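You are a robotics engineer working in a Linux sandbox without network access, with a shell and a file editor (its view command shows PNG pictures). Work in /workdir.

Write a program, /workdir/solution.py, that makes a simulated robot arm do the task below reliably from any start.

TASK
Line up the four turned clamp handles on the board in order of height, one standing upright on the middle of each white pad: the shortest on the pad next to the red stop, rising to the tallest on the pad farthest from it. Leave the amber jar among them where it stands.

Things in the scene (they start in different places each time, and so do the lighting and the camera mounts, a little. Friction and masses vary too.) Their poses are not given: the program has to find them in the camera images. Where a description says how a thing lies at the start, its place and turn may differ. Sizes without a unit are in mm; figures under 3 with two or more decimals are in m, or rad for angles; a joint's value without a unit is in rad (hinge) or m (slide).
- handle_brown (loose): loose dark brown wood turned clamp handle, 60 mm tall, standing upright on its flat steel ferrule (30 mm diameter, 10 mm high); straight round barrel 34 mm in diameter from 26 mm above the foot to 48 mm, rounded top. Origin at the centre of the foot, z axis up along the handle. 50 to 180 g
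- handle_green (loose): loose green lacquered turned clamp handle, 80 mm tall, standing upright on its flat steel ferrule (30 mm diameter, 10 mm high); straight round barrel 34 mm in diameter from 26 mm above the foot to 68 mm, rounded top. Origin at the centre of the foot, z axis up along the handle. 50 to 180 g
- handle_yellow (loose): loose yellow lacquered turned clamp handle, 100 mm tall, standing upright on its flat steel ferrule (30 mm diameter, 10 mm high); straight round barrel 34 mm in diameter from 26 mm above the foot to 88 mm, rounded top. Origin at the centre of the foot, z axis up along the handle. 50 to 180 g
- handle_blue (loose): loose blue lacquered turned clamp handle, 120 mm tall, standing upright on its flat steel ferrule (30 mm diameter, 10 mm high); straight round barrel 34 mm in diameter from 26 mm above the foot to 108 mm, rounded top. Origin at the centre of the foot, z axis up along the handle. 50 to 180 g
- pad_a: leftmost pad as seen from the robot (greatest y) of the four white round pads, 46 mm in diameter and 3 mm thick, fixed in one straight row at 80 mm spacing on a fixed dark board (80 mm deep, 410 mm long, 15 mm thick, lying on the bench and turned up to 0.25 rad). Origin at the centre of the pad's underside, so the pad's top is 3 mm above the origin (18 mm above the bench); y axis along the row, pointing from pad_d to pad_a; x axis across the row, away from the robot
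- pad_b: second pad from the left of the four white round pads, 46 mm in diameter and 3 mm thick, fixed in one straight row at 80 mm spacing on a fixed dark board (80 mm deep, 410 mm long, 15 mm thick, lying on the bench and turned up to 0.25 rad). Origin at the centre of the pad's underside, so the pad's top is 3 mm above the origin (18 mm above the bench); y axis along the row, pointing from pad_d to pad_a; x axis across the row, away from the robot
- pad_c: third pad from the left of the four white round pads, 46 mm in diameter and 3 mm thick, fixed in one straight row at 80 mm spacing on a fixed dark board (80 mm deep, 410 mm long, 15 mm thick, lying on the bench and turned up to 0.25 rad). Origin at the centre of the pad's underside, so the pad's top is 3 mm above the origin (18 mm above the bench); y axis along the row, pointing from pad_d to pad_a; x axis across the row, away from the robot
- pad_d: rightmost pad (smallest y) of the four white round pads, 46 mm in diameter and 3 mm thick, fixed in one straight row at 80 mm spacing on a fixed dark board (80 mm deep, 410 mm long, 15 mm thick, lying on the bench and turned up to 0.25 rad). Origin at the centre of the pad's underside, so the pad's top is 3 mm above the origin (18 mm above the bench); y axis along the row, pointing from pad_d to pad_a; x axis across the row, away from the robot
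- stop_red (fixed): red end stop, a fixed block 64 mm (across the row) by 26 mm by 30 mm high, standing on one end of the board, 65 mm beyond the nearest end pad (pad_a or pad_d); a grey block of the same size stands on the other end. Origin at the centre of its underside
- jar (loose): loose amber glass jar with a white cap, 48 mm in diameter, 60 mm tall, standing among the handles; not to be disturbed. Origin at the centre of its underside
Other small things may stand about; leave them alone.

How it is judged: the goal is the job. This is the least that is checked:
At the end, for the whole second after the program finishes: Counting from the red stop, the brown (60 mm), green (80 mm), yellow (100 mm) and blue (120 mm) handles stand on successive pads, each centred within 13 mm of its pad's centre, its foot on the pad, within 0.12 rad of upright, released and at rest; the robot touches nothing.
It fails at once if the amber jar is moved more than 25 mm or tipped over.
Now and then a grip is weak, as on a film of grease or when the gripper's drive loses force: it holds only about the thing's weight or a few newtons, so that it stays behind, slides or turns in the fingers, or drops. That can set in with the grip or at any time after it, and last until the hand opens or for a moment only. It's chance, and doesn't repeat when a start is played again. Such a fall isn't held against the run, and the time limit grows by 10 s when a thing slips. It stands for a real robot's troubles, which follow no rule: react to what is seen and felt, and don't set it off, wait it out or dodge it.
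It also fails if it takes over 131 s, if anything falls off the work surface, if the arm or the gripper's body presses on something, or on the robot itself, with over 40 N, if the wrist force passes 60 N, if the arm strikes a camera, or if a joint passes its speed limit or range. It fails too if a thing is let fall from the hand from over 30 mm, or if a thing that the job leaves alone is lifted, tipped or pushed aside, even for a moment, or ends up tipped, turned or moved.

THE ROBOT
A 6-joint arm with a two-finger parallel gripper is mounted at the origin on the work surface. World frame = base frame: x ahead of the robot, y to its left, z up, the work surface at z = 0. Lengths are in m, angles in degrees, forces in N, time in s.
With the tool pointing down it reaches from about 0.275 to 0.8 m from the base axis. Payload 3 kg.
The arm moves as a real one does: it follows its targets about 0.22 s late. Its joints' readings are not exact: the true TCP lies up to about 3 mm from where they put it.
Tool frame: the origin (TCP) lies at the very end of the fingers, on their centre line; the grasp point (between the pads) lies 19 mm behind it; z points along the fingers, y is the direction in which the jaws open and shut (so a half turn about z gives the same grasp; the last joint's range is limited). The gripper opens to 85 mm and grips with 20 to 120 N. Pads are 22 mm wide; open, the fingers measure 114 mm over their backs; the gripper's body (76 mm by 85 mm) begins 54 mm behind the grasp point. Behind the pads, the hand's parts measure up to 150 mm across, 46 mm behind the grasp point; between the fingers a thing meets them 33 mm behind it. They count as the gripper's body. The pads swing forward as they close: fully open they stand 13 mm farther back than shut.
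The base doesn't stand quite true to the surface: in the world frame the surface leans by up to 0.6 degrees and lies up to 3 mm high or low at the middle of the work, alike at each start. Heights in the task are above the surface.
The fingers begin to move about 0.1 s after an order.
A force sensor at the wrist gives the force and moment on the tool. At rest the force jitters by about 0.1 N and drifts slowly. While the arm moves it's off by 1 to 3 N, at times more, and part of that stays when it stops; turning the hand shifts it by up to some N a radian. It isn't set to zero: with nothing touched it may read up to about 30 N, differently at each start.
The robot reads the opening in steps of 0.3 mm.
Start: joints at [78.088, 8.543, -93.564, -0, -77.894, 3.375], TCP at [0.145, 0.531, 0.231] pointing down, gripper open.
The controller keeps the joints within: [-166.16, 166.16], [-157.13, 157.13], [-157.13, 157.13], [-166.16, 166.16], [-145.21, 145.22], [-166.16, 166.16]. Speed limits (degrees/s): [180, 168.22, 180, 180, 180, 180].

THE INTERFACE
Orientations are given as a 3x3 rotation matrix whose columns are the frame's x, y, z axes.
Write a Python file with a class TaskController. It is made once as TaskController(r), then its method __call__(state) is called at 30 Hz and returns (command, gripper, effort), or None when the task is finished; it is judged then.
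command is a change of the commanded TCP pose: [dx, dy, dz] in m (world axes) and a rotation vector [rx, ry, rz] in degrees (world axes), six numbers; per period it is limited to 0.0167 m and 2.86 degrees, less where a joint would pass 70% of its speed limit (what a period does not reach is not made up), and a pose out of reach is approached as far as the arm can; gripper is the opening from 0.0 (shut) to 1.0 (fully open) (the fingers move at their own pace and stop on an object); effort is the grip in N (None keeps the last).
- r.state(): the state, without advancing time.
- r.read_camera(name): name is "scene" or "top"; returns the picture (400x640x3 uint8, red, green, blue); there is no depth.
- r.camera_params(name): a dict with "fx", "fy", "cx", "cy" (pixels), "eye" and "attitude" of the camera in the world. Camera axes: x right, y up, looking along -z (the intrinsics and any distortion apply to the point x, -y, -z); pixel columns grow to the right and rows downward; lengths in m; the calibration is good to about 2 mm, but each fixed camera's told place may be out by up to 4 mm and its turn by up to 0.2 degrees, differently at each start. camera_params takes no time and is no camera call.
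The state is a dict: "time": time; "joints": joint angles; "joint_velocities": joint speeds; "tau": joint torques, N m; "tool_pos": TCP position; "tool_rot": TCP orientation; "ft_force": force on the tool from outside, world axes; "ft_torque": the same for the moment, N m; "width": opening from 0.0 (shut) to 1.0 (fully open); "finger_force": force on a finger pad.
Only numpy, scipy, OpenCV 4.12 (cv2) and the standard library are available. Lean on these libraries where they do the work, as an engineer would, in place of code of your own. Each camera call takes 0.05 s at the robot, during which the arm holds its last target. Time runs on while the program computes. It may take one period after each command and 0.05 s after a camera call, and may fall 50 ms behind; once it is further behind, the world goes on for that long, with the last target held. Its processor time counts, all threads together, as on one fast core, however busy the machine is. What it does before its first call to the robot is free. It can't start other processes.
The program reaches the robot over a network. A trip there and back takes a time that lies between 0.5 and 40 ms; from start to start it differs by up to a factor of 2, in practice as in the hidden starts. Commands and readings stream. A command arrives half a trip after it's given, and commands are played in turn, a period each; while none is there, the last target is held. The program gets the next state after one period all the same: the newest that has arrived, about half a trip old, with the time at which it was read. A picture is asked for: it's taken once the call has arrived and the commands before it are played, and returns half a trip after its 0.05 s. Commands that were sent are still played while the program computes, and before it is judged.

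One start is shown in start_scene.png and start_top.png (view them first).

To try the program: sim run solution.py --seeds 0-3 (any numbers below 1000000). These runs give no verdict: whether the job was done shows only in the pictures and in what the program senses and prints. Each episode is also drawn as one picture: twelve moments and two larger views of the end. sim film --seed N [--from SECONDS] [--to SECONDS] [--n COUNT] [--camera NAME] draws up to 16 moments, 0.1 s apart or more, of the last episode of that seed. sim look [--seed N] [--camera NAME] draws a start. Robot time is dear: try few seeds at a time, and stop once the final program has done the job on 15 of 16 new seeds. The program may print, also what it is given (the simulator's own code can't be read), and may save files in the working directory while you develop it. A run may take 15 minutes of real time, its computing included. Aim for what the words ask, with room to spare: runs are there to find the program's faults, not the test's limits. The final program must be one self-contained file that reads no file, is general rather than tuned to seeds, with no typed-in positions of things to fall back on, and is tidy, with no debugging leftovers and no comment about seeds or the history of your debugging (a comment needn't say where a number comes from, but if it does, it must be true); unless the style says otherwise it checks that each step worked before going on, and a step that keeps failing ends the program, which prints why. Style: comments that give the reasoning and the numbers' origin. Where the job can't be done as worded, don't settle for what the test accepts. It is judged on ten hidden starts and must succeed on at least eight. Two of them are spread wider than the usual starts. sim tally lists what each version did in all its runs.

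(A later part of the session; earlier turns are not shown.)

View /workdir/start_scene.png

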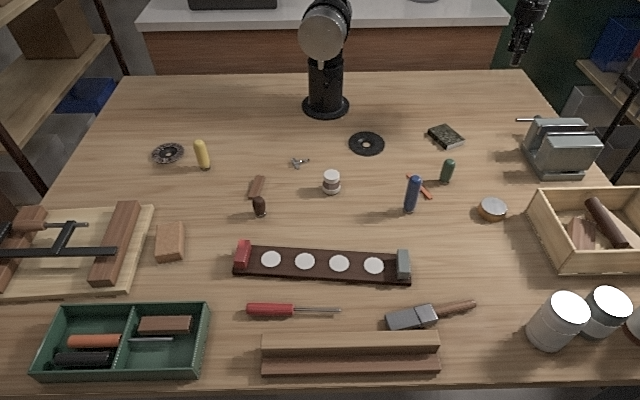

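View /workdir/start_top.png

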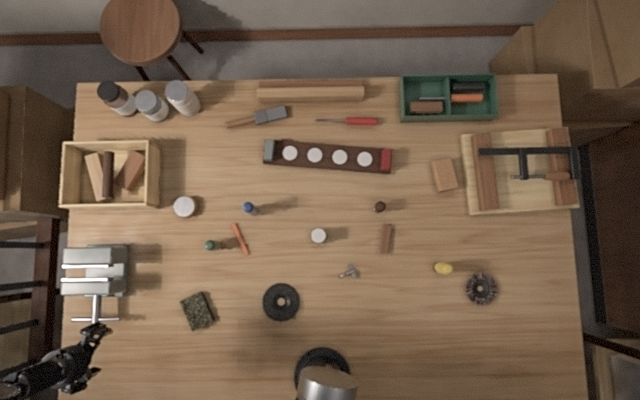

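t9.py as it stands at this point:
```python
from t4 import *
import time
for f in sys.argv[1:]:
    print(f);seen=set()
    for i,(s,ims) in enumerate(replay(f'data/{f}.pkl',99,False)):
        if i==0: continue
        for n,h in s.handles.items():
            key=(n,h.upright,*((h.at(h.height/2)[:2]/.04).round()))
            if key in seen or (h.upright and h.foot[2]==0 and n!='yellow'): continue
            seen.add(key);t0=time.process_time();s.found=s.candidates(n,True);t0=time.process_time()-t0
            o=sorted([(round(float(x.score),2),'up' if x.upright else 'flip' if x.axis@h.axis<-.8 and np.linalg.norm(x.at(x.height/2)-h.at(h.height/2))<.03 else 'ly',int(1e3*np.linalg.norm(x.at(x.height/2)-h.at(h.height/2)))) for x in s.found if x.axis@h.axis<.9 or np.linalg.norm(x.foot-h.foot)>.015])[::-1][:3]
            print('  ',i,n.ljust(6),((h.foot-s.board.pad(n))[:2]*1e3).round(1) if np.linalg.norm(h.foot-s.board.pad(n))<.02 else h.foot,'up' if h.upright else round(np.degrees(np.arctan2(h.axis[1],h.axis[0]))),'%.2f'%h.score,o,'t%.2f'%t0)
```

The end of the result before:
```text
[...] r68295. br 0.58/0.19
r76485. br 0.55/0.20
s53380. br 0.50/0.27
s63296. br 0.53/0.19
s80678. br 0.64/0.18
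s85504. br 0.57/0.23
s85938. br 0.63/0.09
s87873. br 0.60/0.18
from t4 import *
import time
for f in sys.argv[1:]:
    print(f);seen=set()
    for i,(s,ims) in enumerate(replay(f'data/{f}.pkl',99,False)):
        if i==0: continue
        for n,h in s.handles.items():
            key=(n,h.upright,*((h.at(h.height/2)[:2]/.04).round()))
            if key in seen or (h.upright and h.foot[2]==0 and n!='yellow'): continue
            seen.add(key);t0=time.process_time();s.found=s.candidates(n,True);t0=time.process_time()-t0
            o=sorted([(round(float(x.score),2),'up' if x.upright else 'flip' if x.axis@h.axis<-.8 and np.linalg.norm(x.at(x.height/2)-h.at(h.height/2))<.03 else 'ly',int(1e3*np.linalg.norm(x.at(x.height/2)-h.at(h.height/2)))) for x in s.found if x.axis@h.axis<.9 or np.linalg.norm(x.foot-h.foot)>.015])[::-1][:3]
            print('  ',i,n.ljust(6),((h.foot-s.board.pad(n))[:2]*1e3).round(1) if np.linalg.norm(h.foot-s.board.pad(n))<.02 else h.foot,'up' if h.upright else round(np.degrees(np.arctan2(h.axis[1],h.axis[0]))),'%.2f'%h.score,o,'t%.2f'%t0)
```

```bash
cd /workdir && cat t4.py | head -30; ls -t data/*.pkl | head -6; f=$(ls -t data/s*.pkl | head -3 | xargs -n1 basename | sed 's/.pkl//'); timeout 600 python3 t9.py $f 2>&1 | grep -v ' up ' | head -30
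```

```bash
cd /workdir && md5sum solution.py && sim run solution.py --seeds 100-103
```

```text
from solution import *
import pickle,sys,os
np.set_printoptions(suppress=True,linewidth=200,precision=3)
def replay(f,upto=99,verbose=True):
    log,pics,par=pickle.load(open(f,'rb'))
    cams={n:Camera(par[n]) for n in('top','scene')};s=None
    for t,ims,exp in pics[:upto]:
        for n,c in cams.items(): c.take(ims[n])
        if s is None: s=Scene(*cams.values());miss=[]
        else:
            for n,(f_,a) in exp.items():
                if np.linalg.norm(f_-s.board.pad(n))<.02 or not 'OLD' in os.environ: s.handles[n]=Thing(n,f_,a)
            miss=s.update()
        if verbose: print('%.1f'%t,miss,[(n[:2],((h.foot-s.board.pad(n))[:2]*1e3).round(1).tolist() if np.linalg.norm(h.foot-s.board.pad(n))<.02 else h.foot.round(3).tolist(),'up' if h.upright else round(np.degrees(np.arctan2(h.axis[1],h.axis[0]))),round(float(h.score),2)) for n,h in s.handles.items()])
        yield s,ims
def draw(s,ims,names=HEIGHTS,k=5,R=36):
    row=[]
    for c,n in zip(s.cameras,('top','scene')):
        im=cv2.resize(np.mean(ims[n],0).astype(np.uint8)[...,::-1],None,fx=k,fy=k,interpolation=cv2.INTER_CUBIC)
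        for h in s.handles.values():
            for p in as_pairs(View(c,h.name,[]).outline(h.foot[None],h.axis[None],9,True)[0])[0]: cv2.circle(im,np.rint(p*k+k/2-.5).astype(int).tolist(),1,(0,0,255),-1)
            cv2.circle(im,np.rint(c.project(h.foot)[0]*k+k/2-.5).astype(int).tolist(),2,(255,0,255),-1)
        for nm in names:
            h=s.handles[nm];u,v=np.rint(c.project(h.at(h.height/2))[0]*k).astype(int);row.append(cv2.getRectSubPix(im,(R*k,R*k),(float(u),float(v))))
    return np.hstack(row)
if __name__=='__main__':
    rows=[]
    for f in sys.argv[1:]:
        for s,ims in replay(f): pass
        rows.append(draw(s,ims,R=44))
data/s85938.pkl
data/s85504.pkl
data/s80678.pkl
data/s53380.pkl
data/s63296.pkl
data/s87873.pkl
s85938
   3 green  [0.395 0.162 0.017] -140 0.59 [(0.3, 'flip', 2), (0.29, 'flip', 21), (0.28, 'flip', 13)] t0.64
   6 green  [ 0.747 -0.131  0.017] -77 0.61 [(0.36, 'flip', 0), (0.34, 'flip', 7), (0.22, 'ly', 17)] t0.72
s85504
s80678
   3 green  [0.529 0.006 0.017] 37 0.52 [(0.42, 'flip', 3), (0.36, 'up', 30), (0.23, 'up', 25)] t0.41
```

```text
f232c6be48feffdc0b82af30404c4786  solution.py
seed 100: ran (59.75 s, 0.39 s of it while the program computed)
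  peaks (forces smoothed over 0.04 s; joint_speed as a share of its limit): {'wrist_N': 20.73, 'joint_speed': 0.52}
  printed:
    16 s: the blue handle stands 3.1 mm from its pad's centre
    29 s: the yellow handle stands 1.8 mm from its pad's centre
    the grip is weak: taking it anew
    43 s: the green handle stands 0.7 mm from its pad's centre
    58 s: the brown handle stands 1.2 mm from its pad's centre
    done: the four handles stand on their pads in order
seed 101: ran (59.08 s, 0.64 s of it while the program computed)
  peaks (forces smoothed over 0.04 s; joint_speed as a share of its limit): {'wrist_N': 21.61, 'joint_speed': 0.44}
  printed:
    14 s: the blue handle stands 0.8 mm from its pad's centre
    28 s: the yellow handle stands 0.4 mm from its pad's centre
    42 s: the green handle stands 0.3 mm from its pad's centre
    57 s: the brown handle stands 0.6 mm from its pad's centre
    done: the four handles stand on their pads in order
seed 102: ran (57.64 s, 0.44 s of it while the program computed)
  peaks (forces smoothed over 0.04 s; joint_speed as a share of its limit): {'wrist_N': 21.99, 'joint_speed': 0.46}
  printed:
    14 s: the blue handle stands 1.7 mm from its pad's centre
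    28 s: the yellow handle stands 0.7 mm from its pad's centre
    41 s: the green handle stands 0.7 mm from its pad's centre
    56 s: the brown handle stands 1.5 mm from its pad's centre
    done: the four handles stand on their pads in order
seed 103: ran (60.02 s, 0.46 s of it while the program computed)
  peaks (forces smoothed over 0.04 s; joint_speed as a share of its limit): {'wrist_N': 17.85, 'joint_speed': 0.56}
  printed:
    16 s: the blue handle stands 1.1 mm from its pad's centre
    30 s: the yellow handle stands 2.2 mm from its pad's centre
    46 s: the green handle stands 0.9 mm from its pad's centre
    58 s: the brown handle stands 1.4 mm from its pad's centre
    done: the four handles stand on their pads in order
seed 100 drawn, picture: /workdir/pics/film_41_100.png
seed 101 drawn, picture: /workdir/pics/film_41_101.png
seed 102 drawn, picture: /workdir/pics/film_41_102.png
seed 103 drawn, picture: /workdir/pics/film_41_103.png
4 run
```

View /workdir/pics/film_41_100.png

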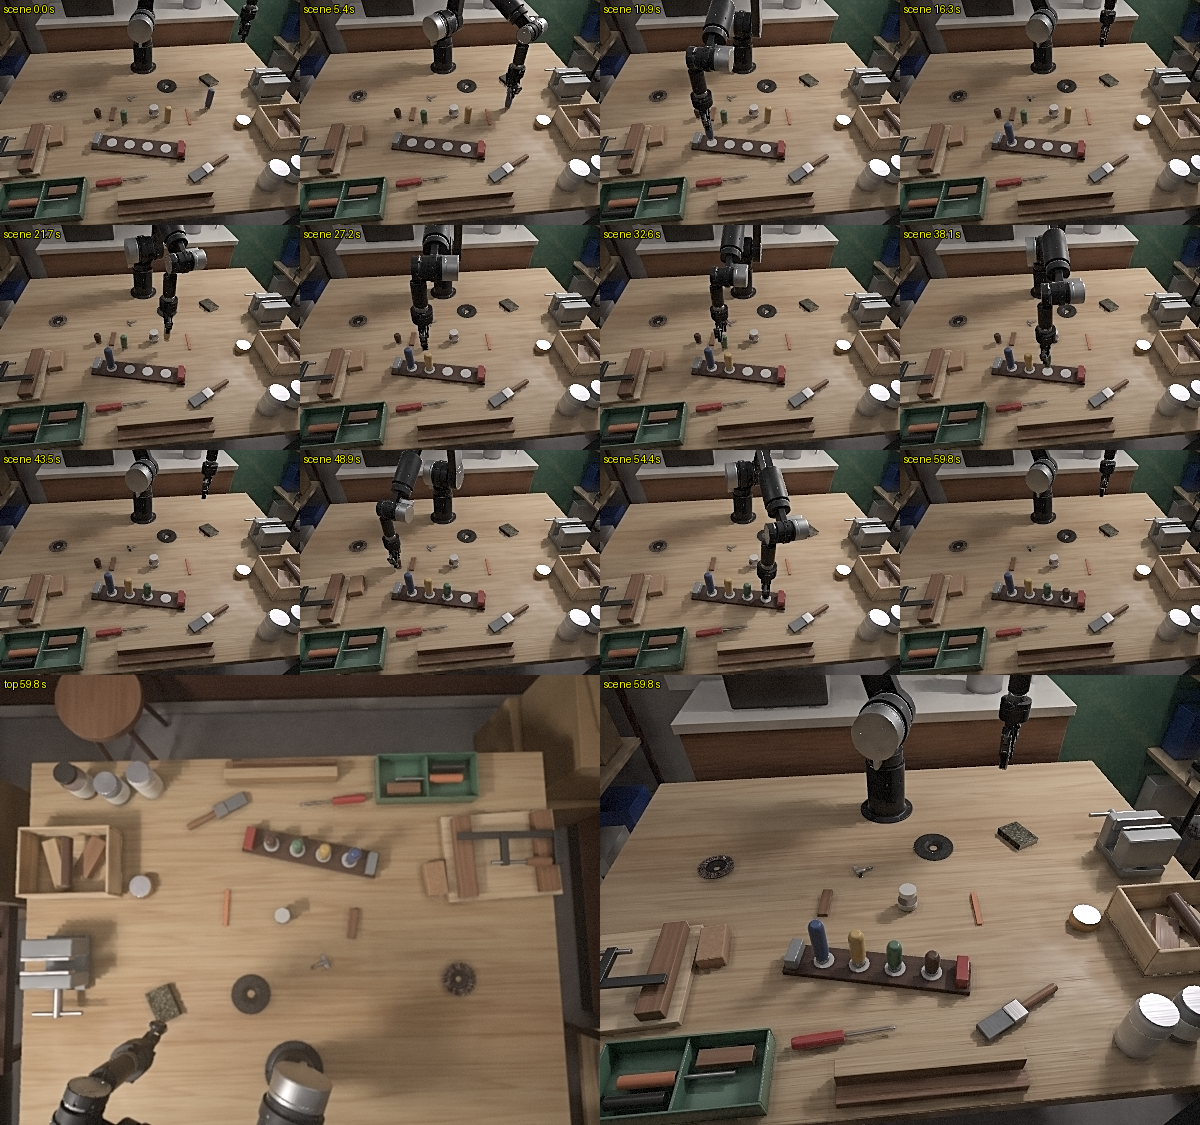

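```bash
cd /workdir && sim run solution.py --seeds 104-109
```

```text
seed 104: ran (60.29 s, 0.6 s of it while the program computed)
  peaks (forces smoothed over 0.04 s; joint_speed as a share of its limit): {'wrist_N': 22.09, 'joint_speed': 0.41}
  printed:
    15 s: the blue handle stands 2.1 mm from its pad's centre
    29 s: the yellow handle stands 1.5 mm from its pad's centre
    43 s: the green handle stands 0.9 mm from its pad's centre
    59 s: the brown handle stands 2.4 mm from its pad's centre
    done: the four handles stand on their pads in order
seed 105: ran (59.81 s, 0.58 s of it while the program computed)
  peaks (forces smoothed over 0.04 s; joint_speed as a share of its limit): {'wrist_N': 18.94, 'joint_speed': 0.56}
  printed:
    15 s: the blue handle stands 1.5 mm from its pad's centre
    29 s: the yellow handle stands 1.3 mm from its pad's centre
    43 s: the green handle stands 1.8 mm from its pad's centre
    58 s: the brown handle stands 1.4 mm from its pad's centre
    done: the four handles stand on their pads in order
seed 106: ran (55.87 s, 0.57 s of it while the program computed)
  peaks (forces smoothed over 0.04 s; joint_speed as a share of its limit): {'wrist_N': 20.66, 'joint_speed': 0.37}
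  printed:
    14 s: the blue handle stands 0.9 mm from its pad's centre
    26 s: the yellow handle stands 0.6 mm from its pad's centre
    40 s: the green handle stands 2.2 mm from its pad's centre
    54 s: the brown handle stands 0.9 mm from its pad's centre
    done: the four handles stand on their pads in order
seed 107: ran (58.68 s, 0.53 s of it while the program computed)
  peaks (forces smoothed over 0.04 s; joint_speed as a share of its limit): {'wrist_N': 21.83, 'joint_speed': 0.54}
  printed:
    14 s: the blue handle stands 1.4 mm from its pad's centre
    the grip is weak: taking it anew
    28 s: the yellow handle stands 2.6 mm from its pad's centre
    43 s: the green handle stands 2.2 mm from its pad's centre
    57 s: the brown handle stands 0.9 mm from its pad's centre
    done: the four handles stand on their pads in order
seed 108: ran (58.08 s, 0.72 s of it while the program computed)
  peaks (forces smoothed over 0.04 s; joint_speed as a share of its limit): {'wrist_N': 17.58, 'joint_speed': 0.47}
  printed:
    14 s: the blue handle stands 0.8 mm from its pad's centre
    29 s: the yellow handle stands 1.4 mm from its pad's centre
    43 s: the green handle stands 2.2 mm from its pad's centre
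    56 s: the brown handle stands 2.2 mm from its pad's centre
    done: the four handles stand on their pads in order
seed 109: ran (58.79 s, 0.36 s of it while the program computed)
  peaks (forces smoothed over 0.04 s; joint_speed as a share of its limit): {'wrist_N': 20.22, 'joint_speed': 0.41}
  printed:
    13 s: the blue handle stands 0.5 mm from its pad's centre
    30 s: the yellow handle stands 2.0 mm from its pad's centre
    45 s: the green handle stands 1.5 mm from its pad's centre
    57 s: the brown handle stands 1.1 mm from its pad's centre
    done: the four handles stand on their pads in order
seed 104 drawn, picture: /workdir/pics/film_47_104.png
seed 105 drawn, picture: /workdir/pics/film_47_105.png
seed 106 drawn, picture: /workdir/pics/film_47_106.png
seed 107 drawn, picture: /workdir/pics/film_47_107.png
seed 108 drawn, picture: /workdir/pics/film_47_108.png
seed 109 drawn, picture: /workdir/pics/film_47_109.png
6 run
```

```bash
cd /workdir && sim run solution.py --seeds 110-115
```

```text
seed 110: ran (67.34 s, 0.49 s of it while the program computed)
  peaks (forces smoothed over 0.04 s; joint_speed as a share of its limit): {'wrist_N': 18.78, 'joint_speed': 0.47}
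  printed:
    16 s: the blue handle stands 2.2 mm from its pad's centre
    30 s: the yellow handle stands 1.9 mm from its pad's centre
    the green handle: it slipped out of the fingers
    37 s: the green handle stands 160.9 mm from its pad's centre
    the grip is weak: taking it anew
    51 s: the green handle stands 1.6 mm from its pad's centre
    66 s: the brown handle stands 2.9 mm from its pad's centre
    done: the four handles stand on their pads in order
seed 111: ran (62.21 s, 0.87 s of it while the program computed)
  peaks (forces smoothed over 0.04 s; joint_speed as a share of its limit): {'wrist_N': 20.67, 'joint_speed': 0.55}
  printed:
    16 s: the blue handle stands 1.7 mm from its pad's centre
    29 s: the yellow handle stands 1.1 mm from its pad's centre
    44 s: the green handle stands 1.2 mm from its pad's centre
    61 s: the brown handle stands 2.8 mm from its pad's centre
    done: the four handles stand on their pads in order
seed 112: ran (57.63 s, 0.55 s of it while the program computed)
  peaks (forces smoothed over 0.04 s; joint_speed as a share of its limit): {'wrist_N': 18.91, 'joint_speed': 0.41}
  printed:
    16 s: the blue handle stands 2.0 mm from its pad's centre
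    30 s: the yellow handle stands 1.9 mm from its pad's centre
    43 s: the green handle stands 0.8 mm from its pad's centre
    56 s: the brown handle stands 0.9 mm from its pad's centre
    done: the four handles stand on their pads in order
seed 113: ran (59.68 s, 0.67 s of it while the program computed)
  peaks (forces smoothed over 0.04 s; joint_speed as a share of its limit): {'wrist_N': 20.89, 'joint_speed': 0.5}
  printed:
    14 s: the blue handle stands 0.4 mm from its pad's centre
    28 s: the yellow handle stands 1.0 mm from its pad's centre
    42 s: the green handle stands 1.0 mm from its pad's centre
    the grip is weak: taking it anew
    58 s: the brown handle stands 1.3 mm from its pad's centre
    done: the four handles stand on their pads in order
seed 114: ran (58.76 s, 0.37 s of it while the program computed)
  peaks (forces smoothed over 0.04 s; joint_speed as a share of its limit): {'wrist_N': 22.27, 'joint_speed': 0.45}
  printed:
    16 s: the blue handle stands 2.5 mm from its pad's centre
    29 s: the yellow handle stands 3.7 mm from its pad's centre
    42 s: the green handle stands 2.5 mm from its pad's centre
    57 s: the brown handle stands 5.0 mm from its pad's centre
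    done: the four handles stand on their pads in order
seed 115: ran (59.07 s, 0.78 s of it while the program computed)
  peaks (forces smoothed over 0.04 s; joint_speed as a share of its limit): {'wrist_N': 23.05, 'joint_speed': 0.62}
  printed:
    14 s: the blue handle stands 0.2 mm from its pad's centre
    28 s: the yellow handle stands 0.3 mm from its pad's centre
    43 s: the green handle stands 0.4 mm from its pad's centre
    57 s: the brown handle stands 1.8 mm from its pad's centre
    done: the four handles stand on their pads in order
seed 110 drawn, picture: /workdir/pics/film_53_110.png
seed 111 drawn, picture: /workdir/pics/film_53_111.png
seed 112 drawn, picture: /workdir/pics/film_53_112.png
seed 113 drawn, picture: /workdir/pics/film_53_113.png
seed 114 drawn, picture: /workdir/pics/film_53_114.png
seed 115 drawn, picture: /workdir/pics/film_53_115.png
6 run
```

```bash
cd /workdir && python3 - <<'E'
import cv2,glob,numpy as np
t=[]
for s in range(100,116):
    im=cv2.imread(glob.glob(f'pics/film_*_{s}.png')[0])[675:,600:]
    c=cv2.resize(im[140:370,130:440],None,fx=1.5,fy=1.5,interpolation=cv2.INTER_CUBIC)
    cv2.putText(c,str(s),(5,22),0,.7,(0,255,255),2);t.append(c)
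cv2.imwrite('ends.png',np.vstack([np.hstack(t[i:i+4]) for i in range(0,16,4)]))
E
sim tally; md5sum solution.py; sim film --seed 110 --from 32 --to 38 --n 12
```

View /workdir/ends.png

```text
version 1, probe.py: 12 runs, on seeds 0-11; peak wrist force 0 N, highest fall 0 mm, largest shift of a thing to be left alone 0 mm
version 2, e1.py: 1 runs, on seeds 0; peak wrist force 23 N, highest fall 0 mm, largest shift of a thing to be left alone 0 mm
version 3, dev.py: 4 runs, on seeds 0-3; peak wrist force 35 N, highest fall 0 mm, largest shift of a thing to be left alone 0 mm
version 4, top.py: 4 runs, on seeds 4-7; peak wrist force 25 N, highest fall 6 mm, largest shift of a thing to be left alone 0 mm
version 5, dev_a.py: 8 runs, on seeds 8-15; peak wrist force 22 N, highest fall 0 mm, largest shift of a thing to be left alone 0 mm
version 6, top.py: 4 runs, on seeds 16-19; peak wrist force 62 N, highest fall 71 mm, largest shift of a thing to be left alone 51 mm
version 7, top.py: 4 runs, on seeds 16-17,20-21; peak wrist force 36 N, highest fall 43 mm, largest shift of a thing to be left alone 76 mm
version 8, solution.py as it stands: 16 runs, on seeds 100-115; peak wrist force 23 N, highest fall 6 mm, largest shift of a thing to be left alone 0 mm
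f232c6be48feffdc0b82af30404c4786  solution.py
picture: /workdir/pics/part_2_110.png
```

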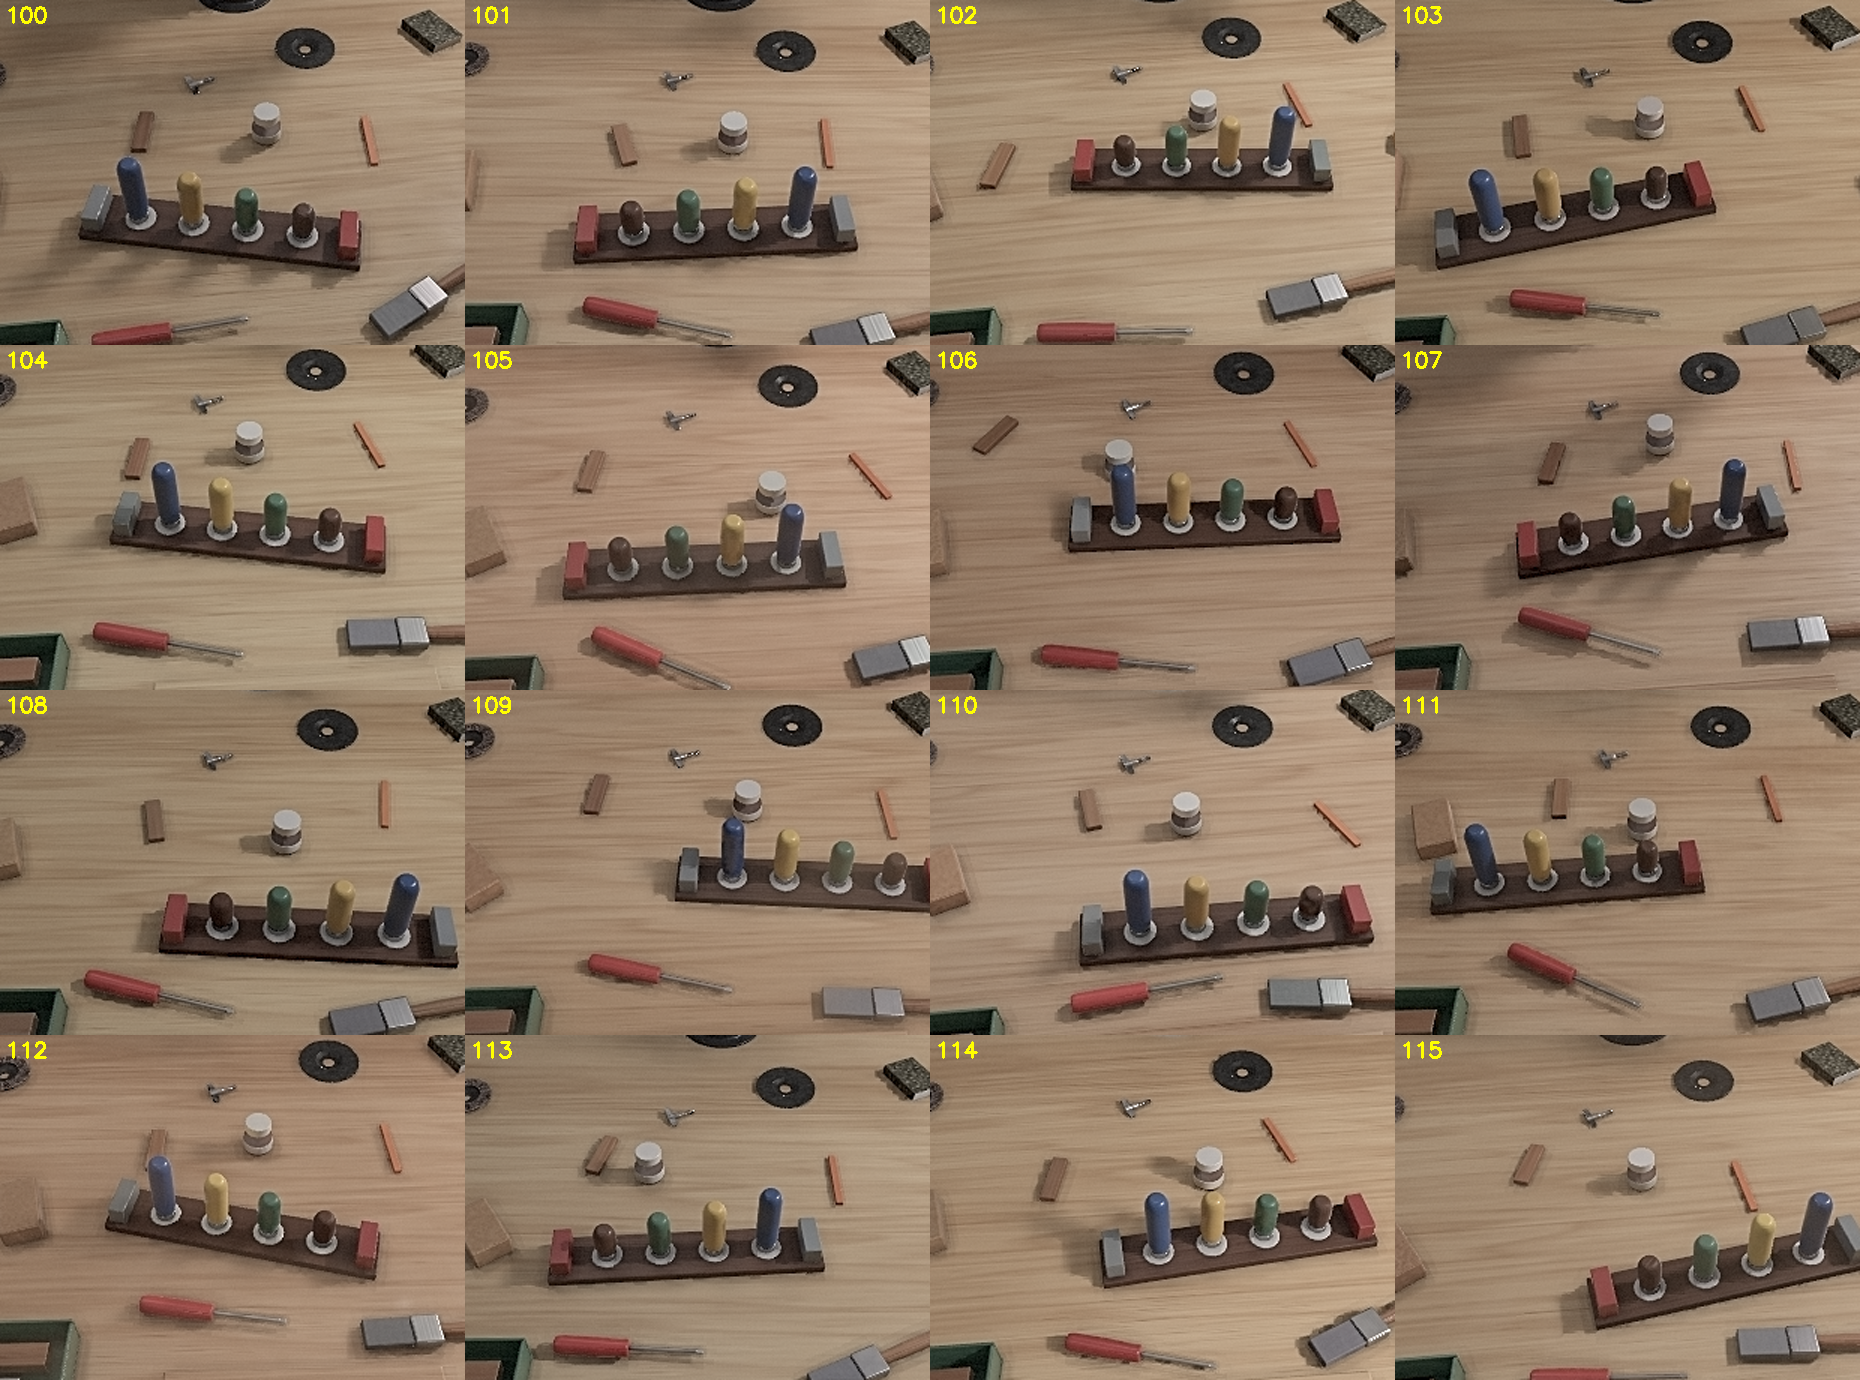

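View /workdir/pics/part_2_110.png

```bash
cd /workdir && grep -niE 'dbg|debug|seed|pickle|open\(|todo' solution.py; grep -nE '^(import|from) ' solution.py
```

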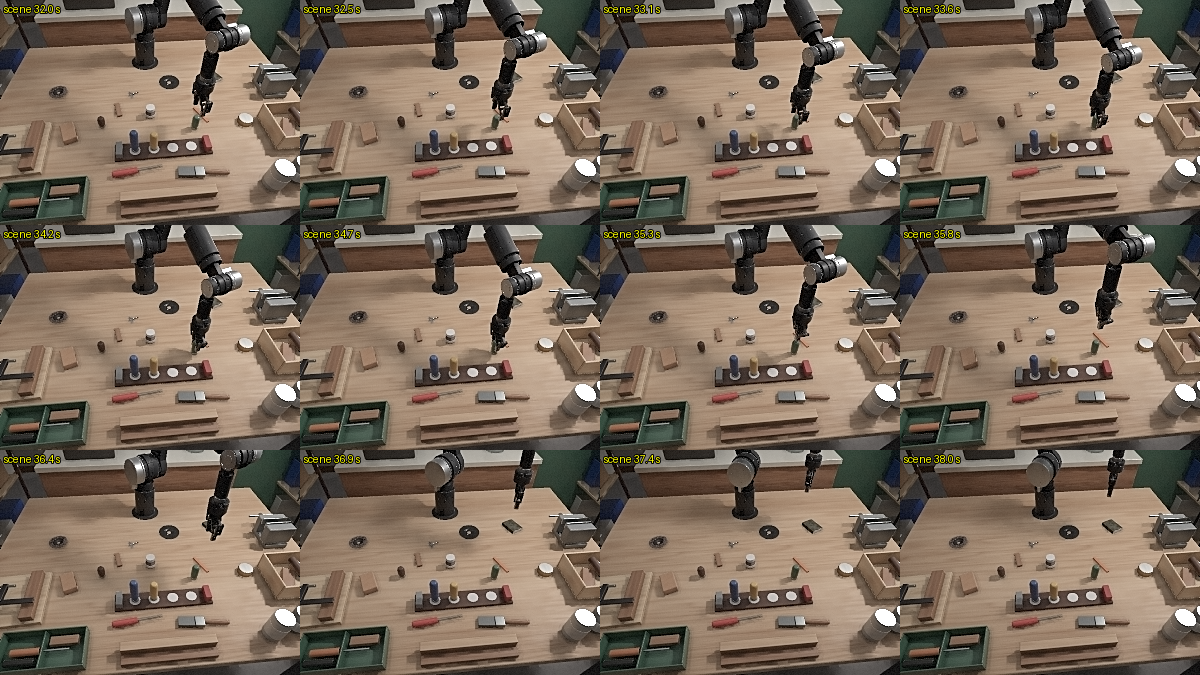

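```text
10:from dataclasses import dataclass
12:import cv2
13:import numpy as np
14:from scipy.spatial.transform import Rotation
```

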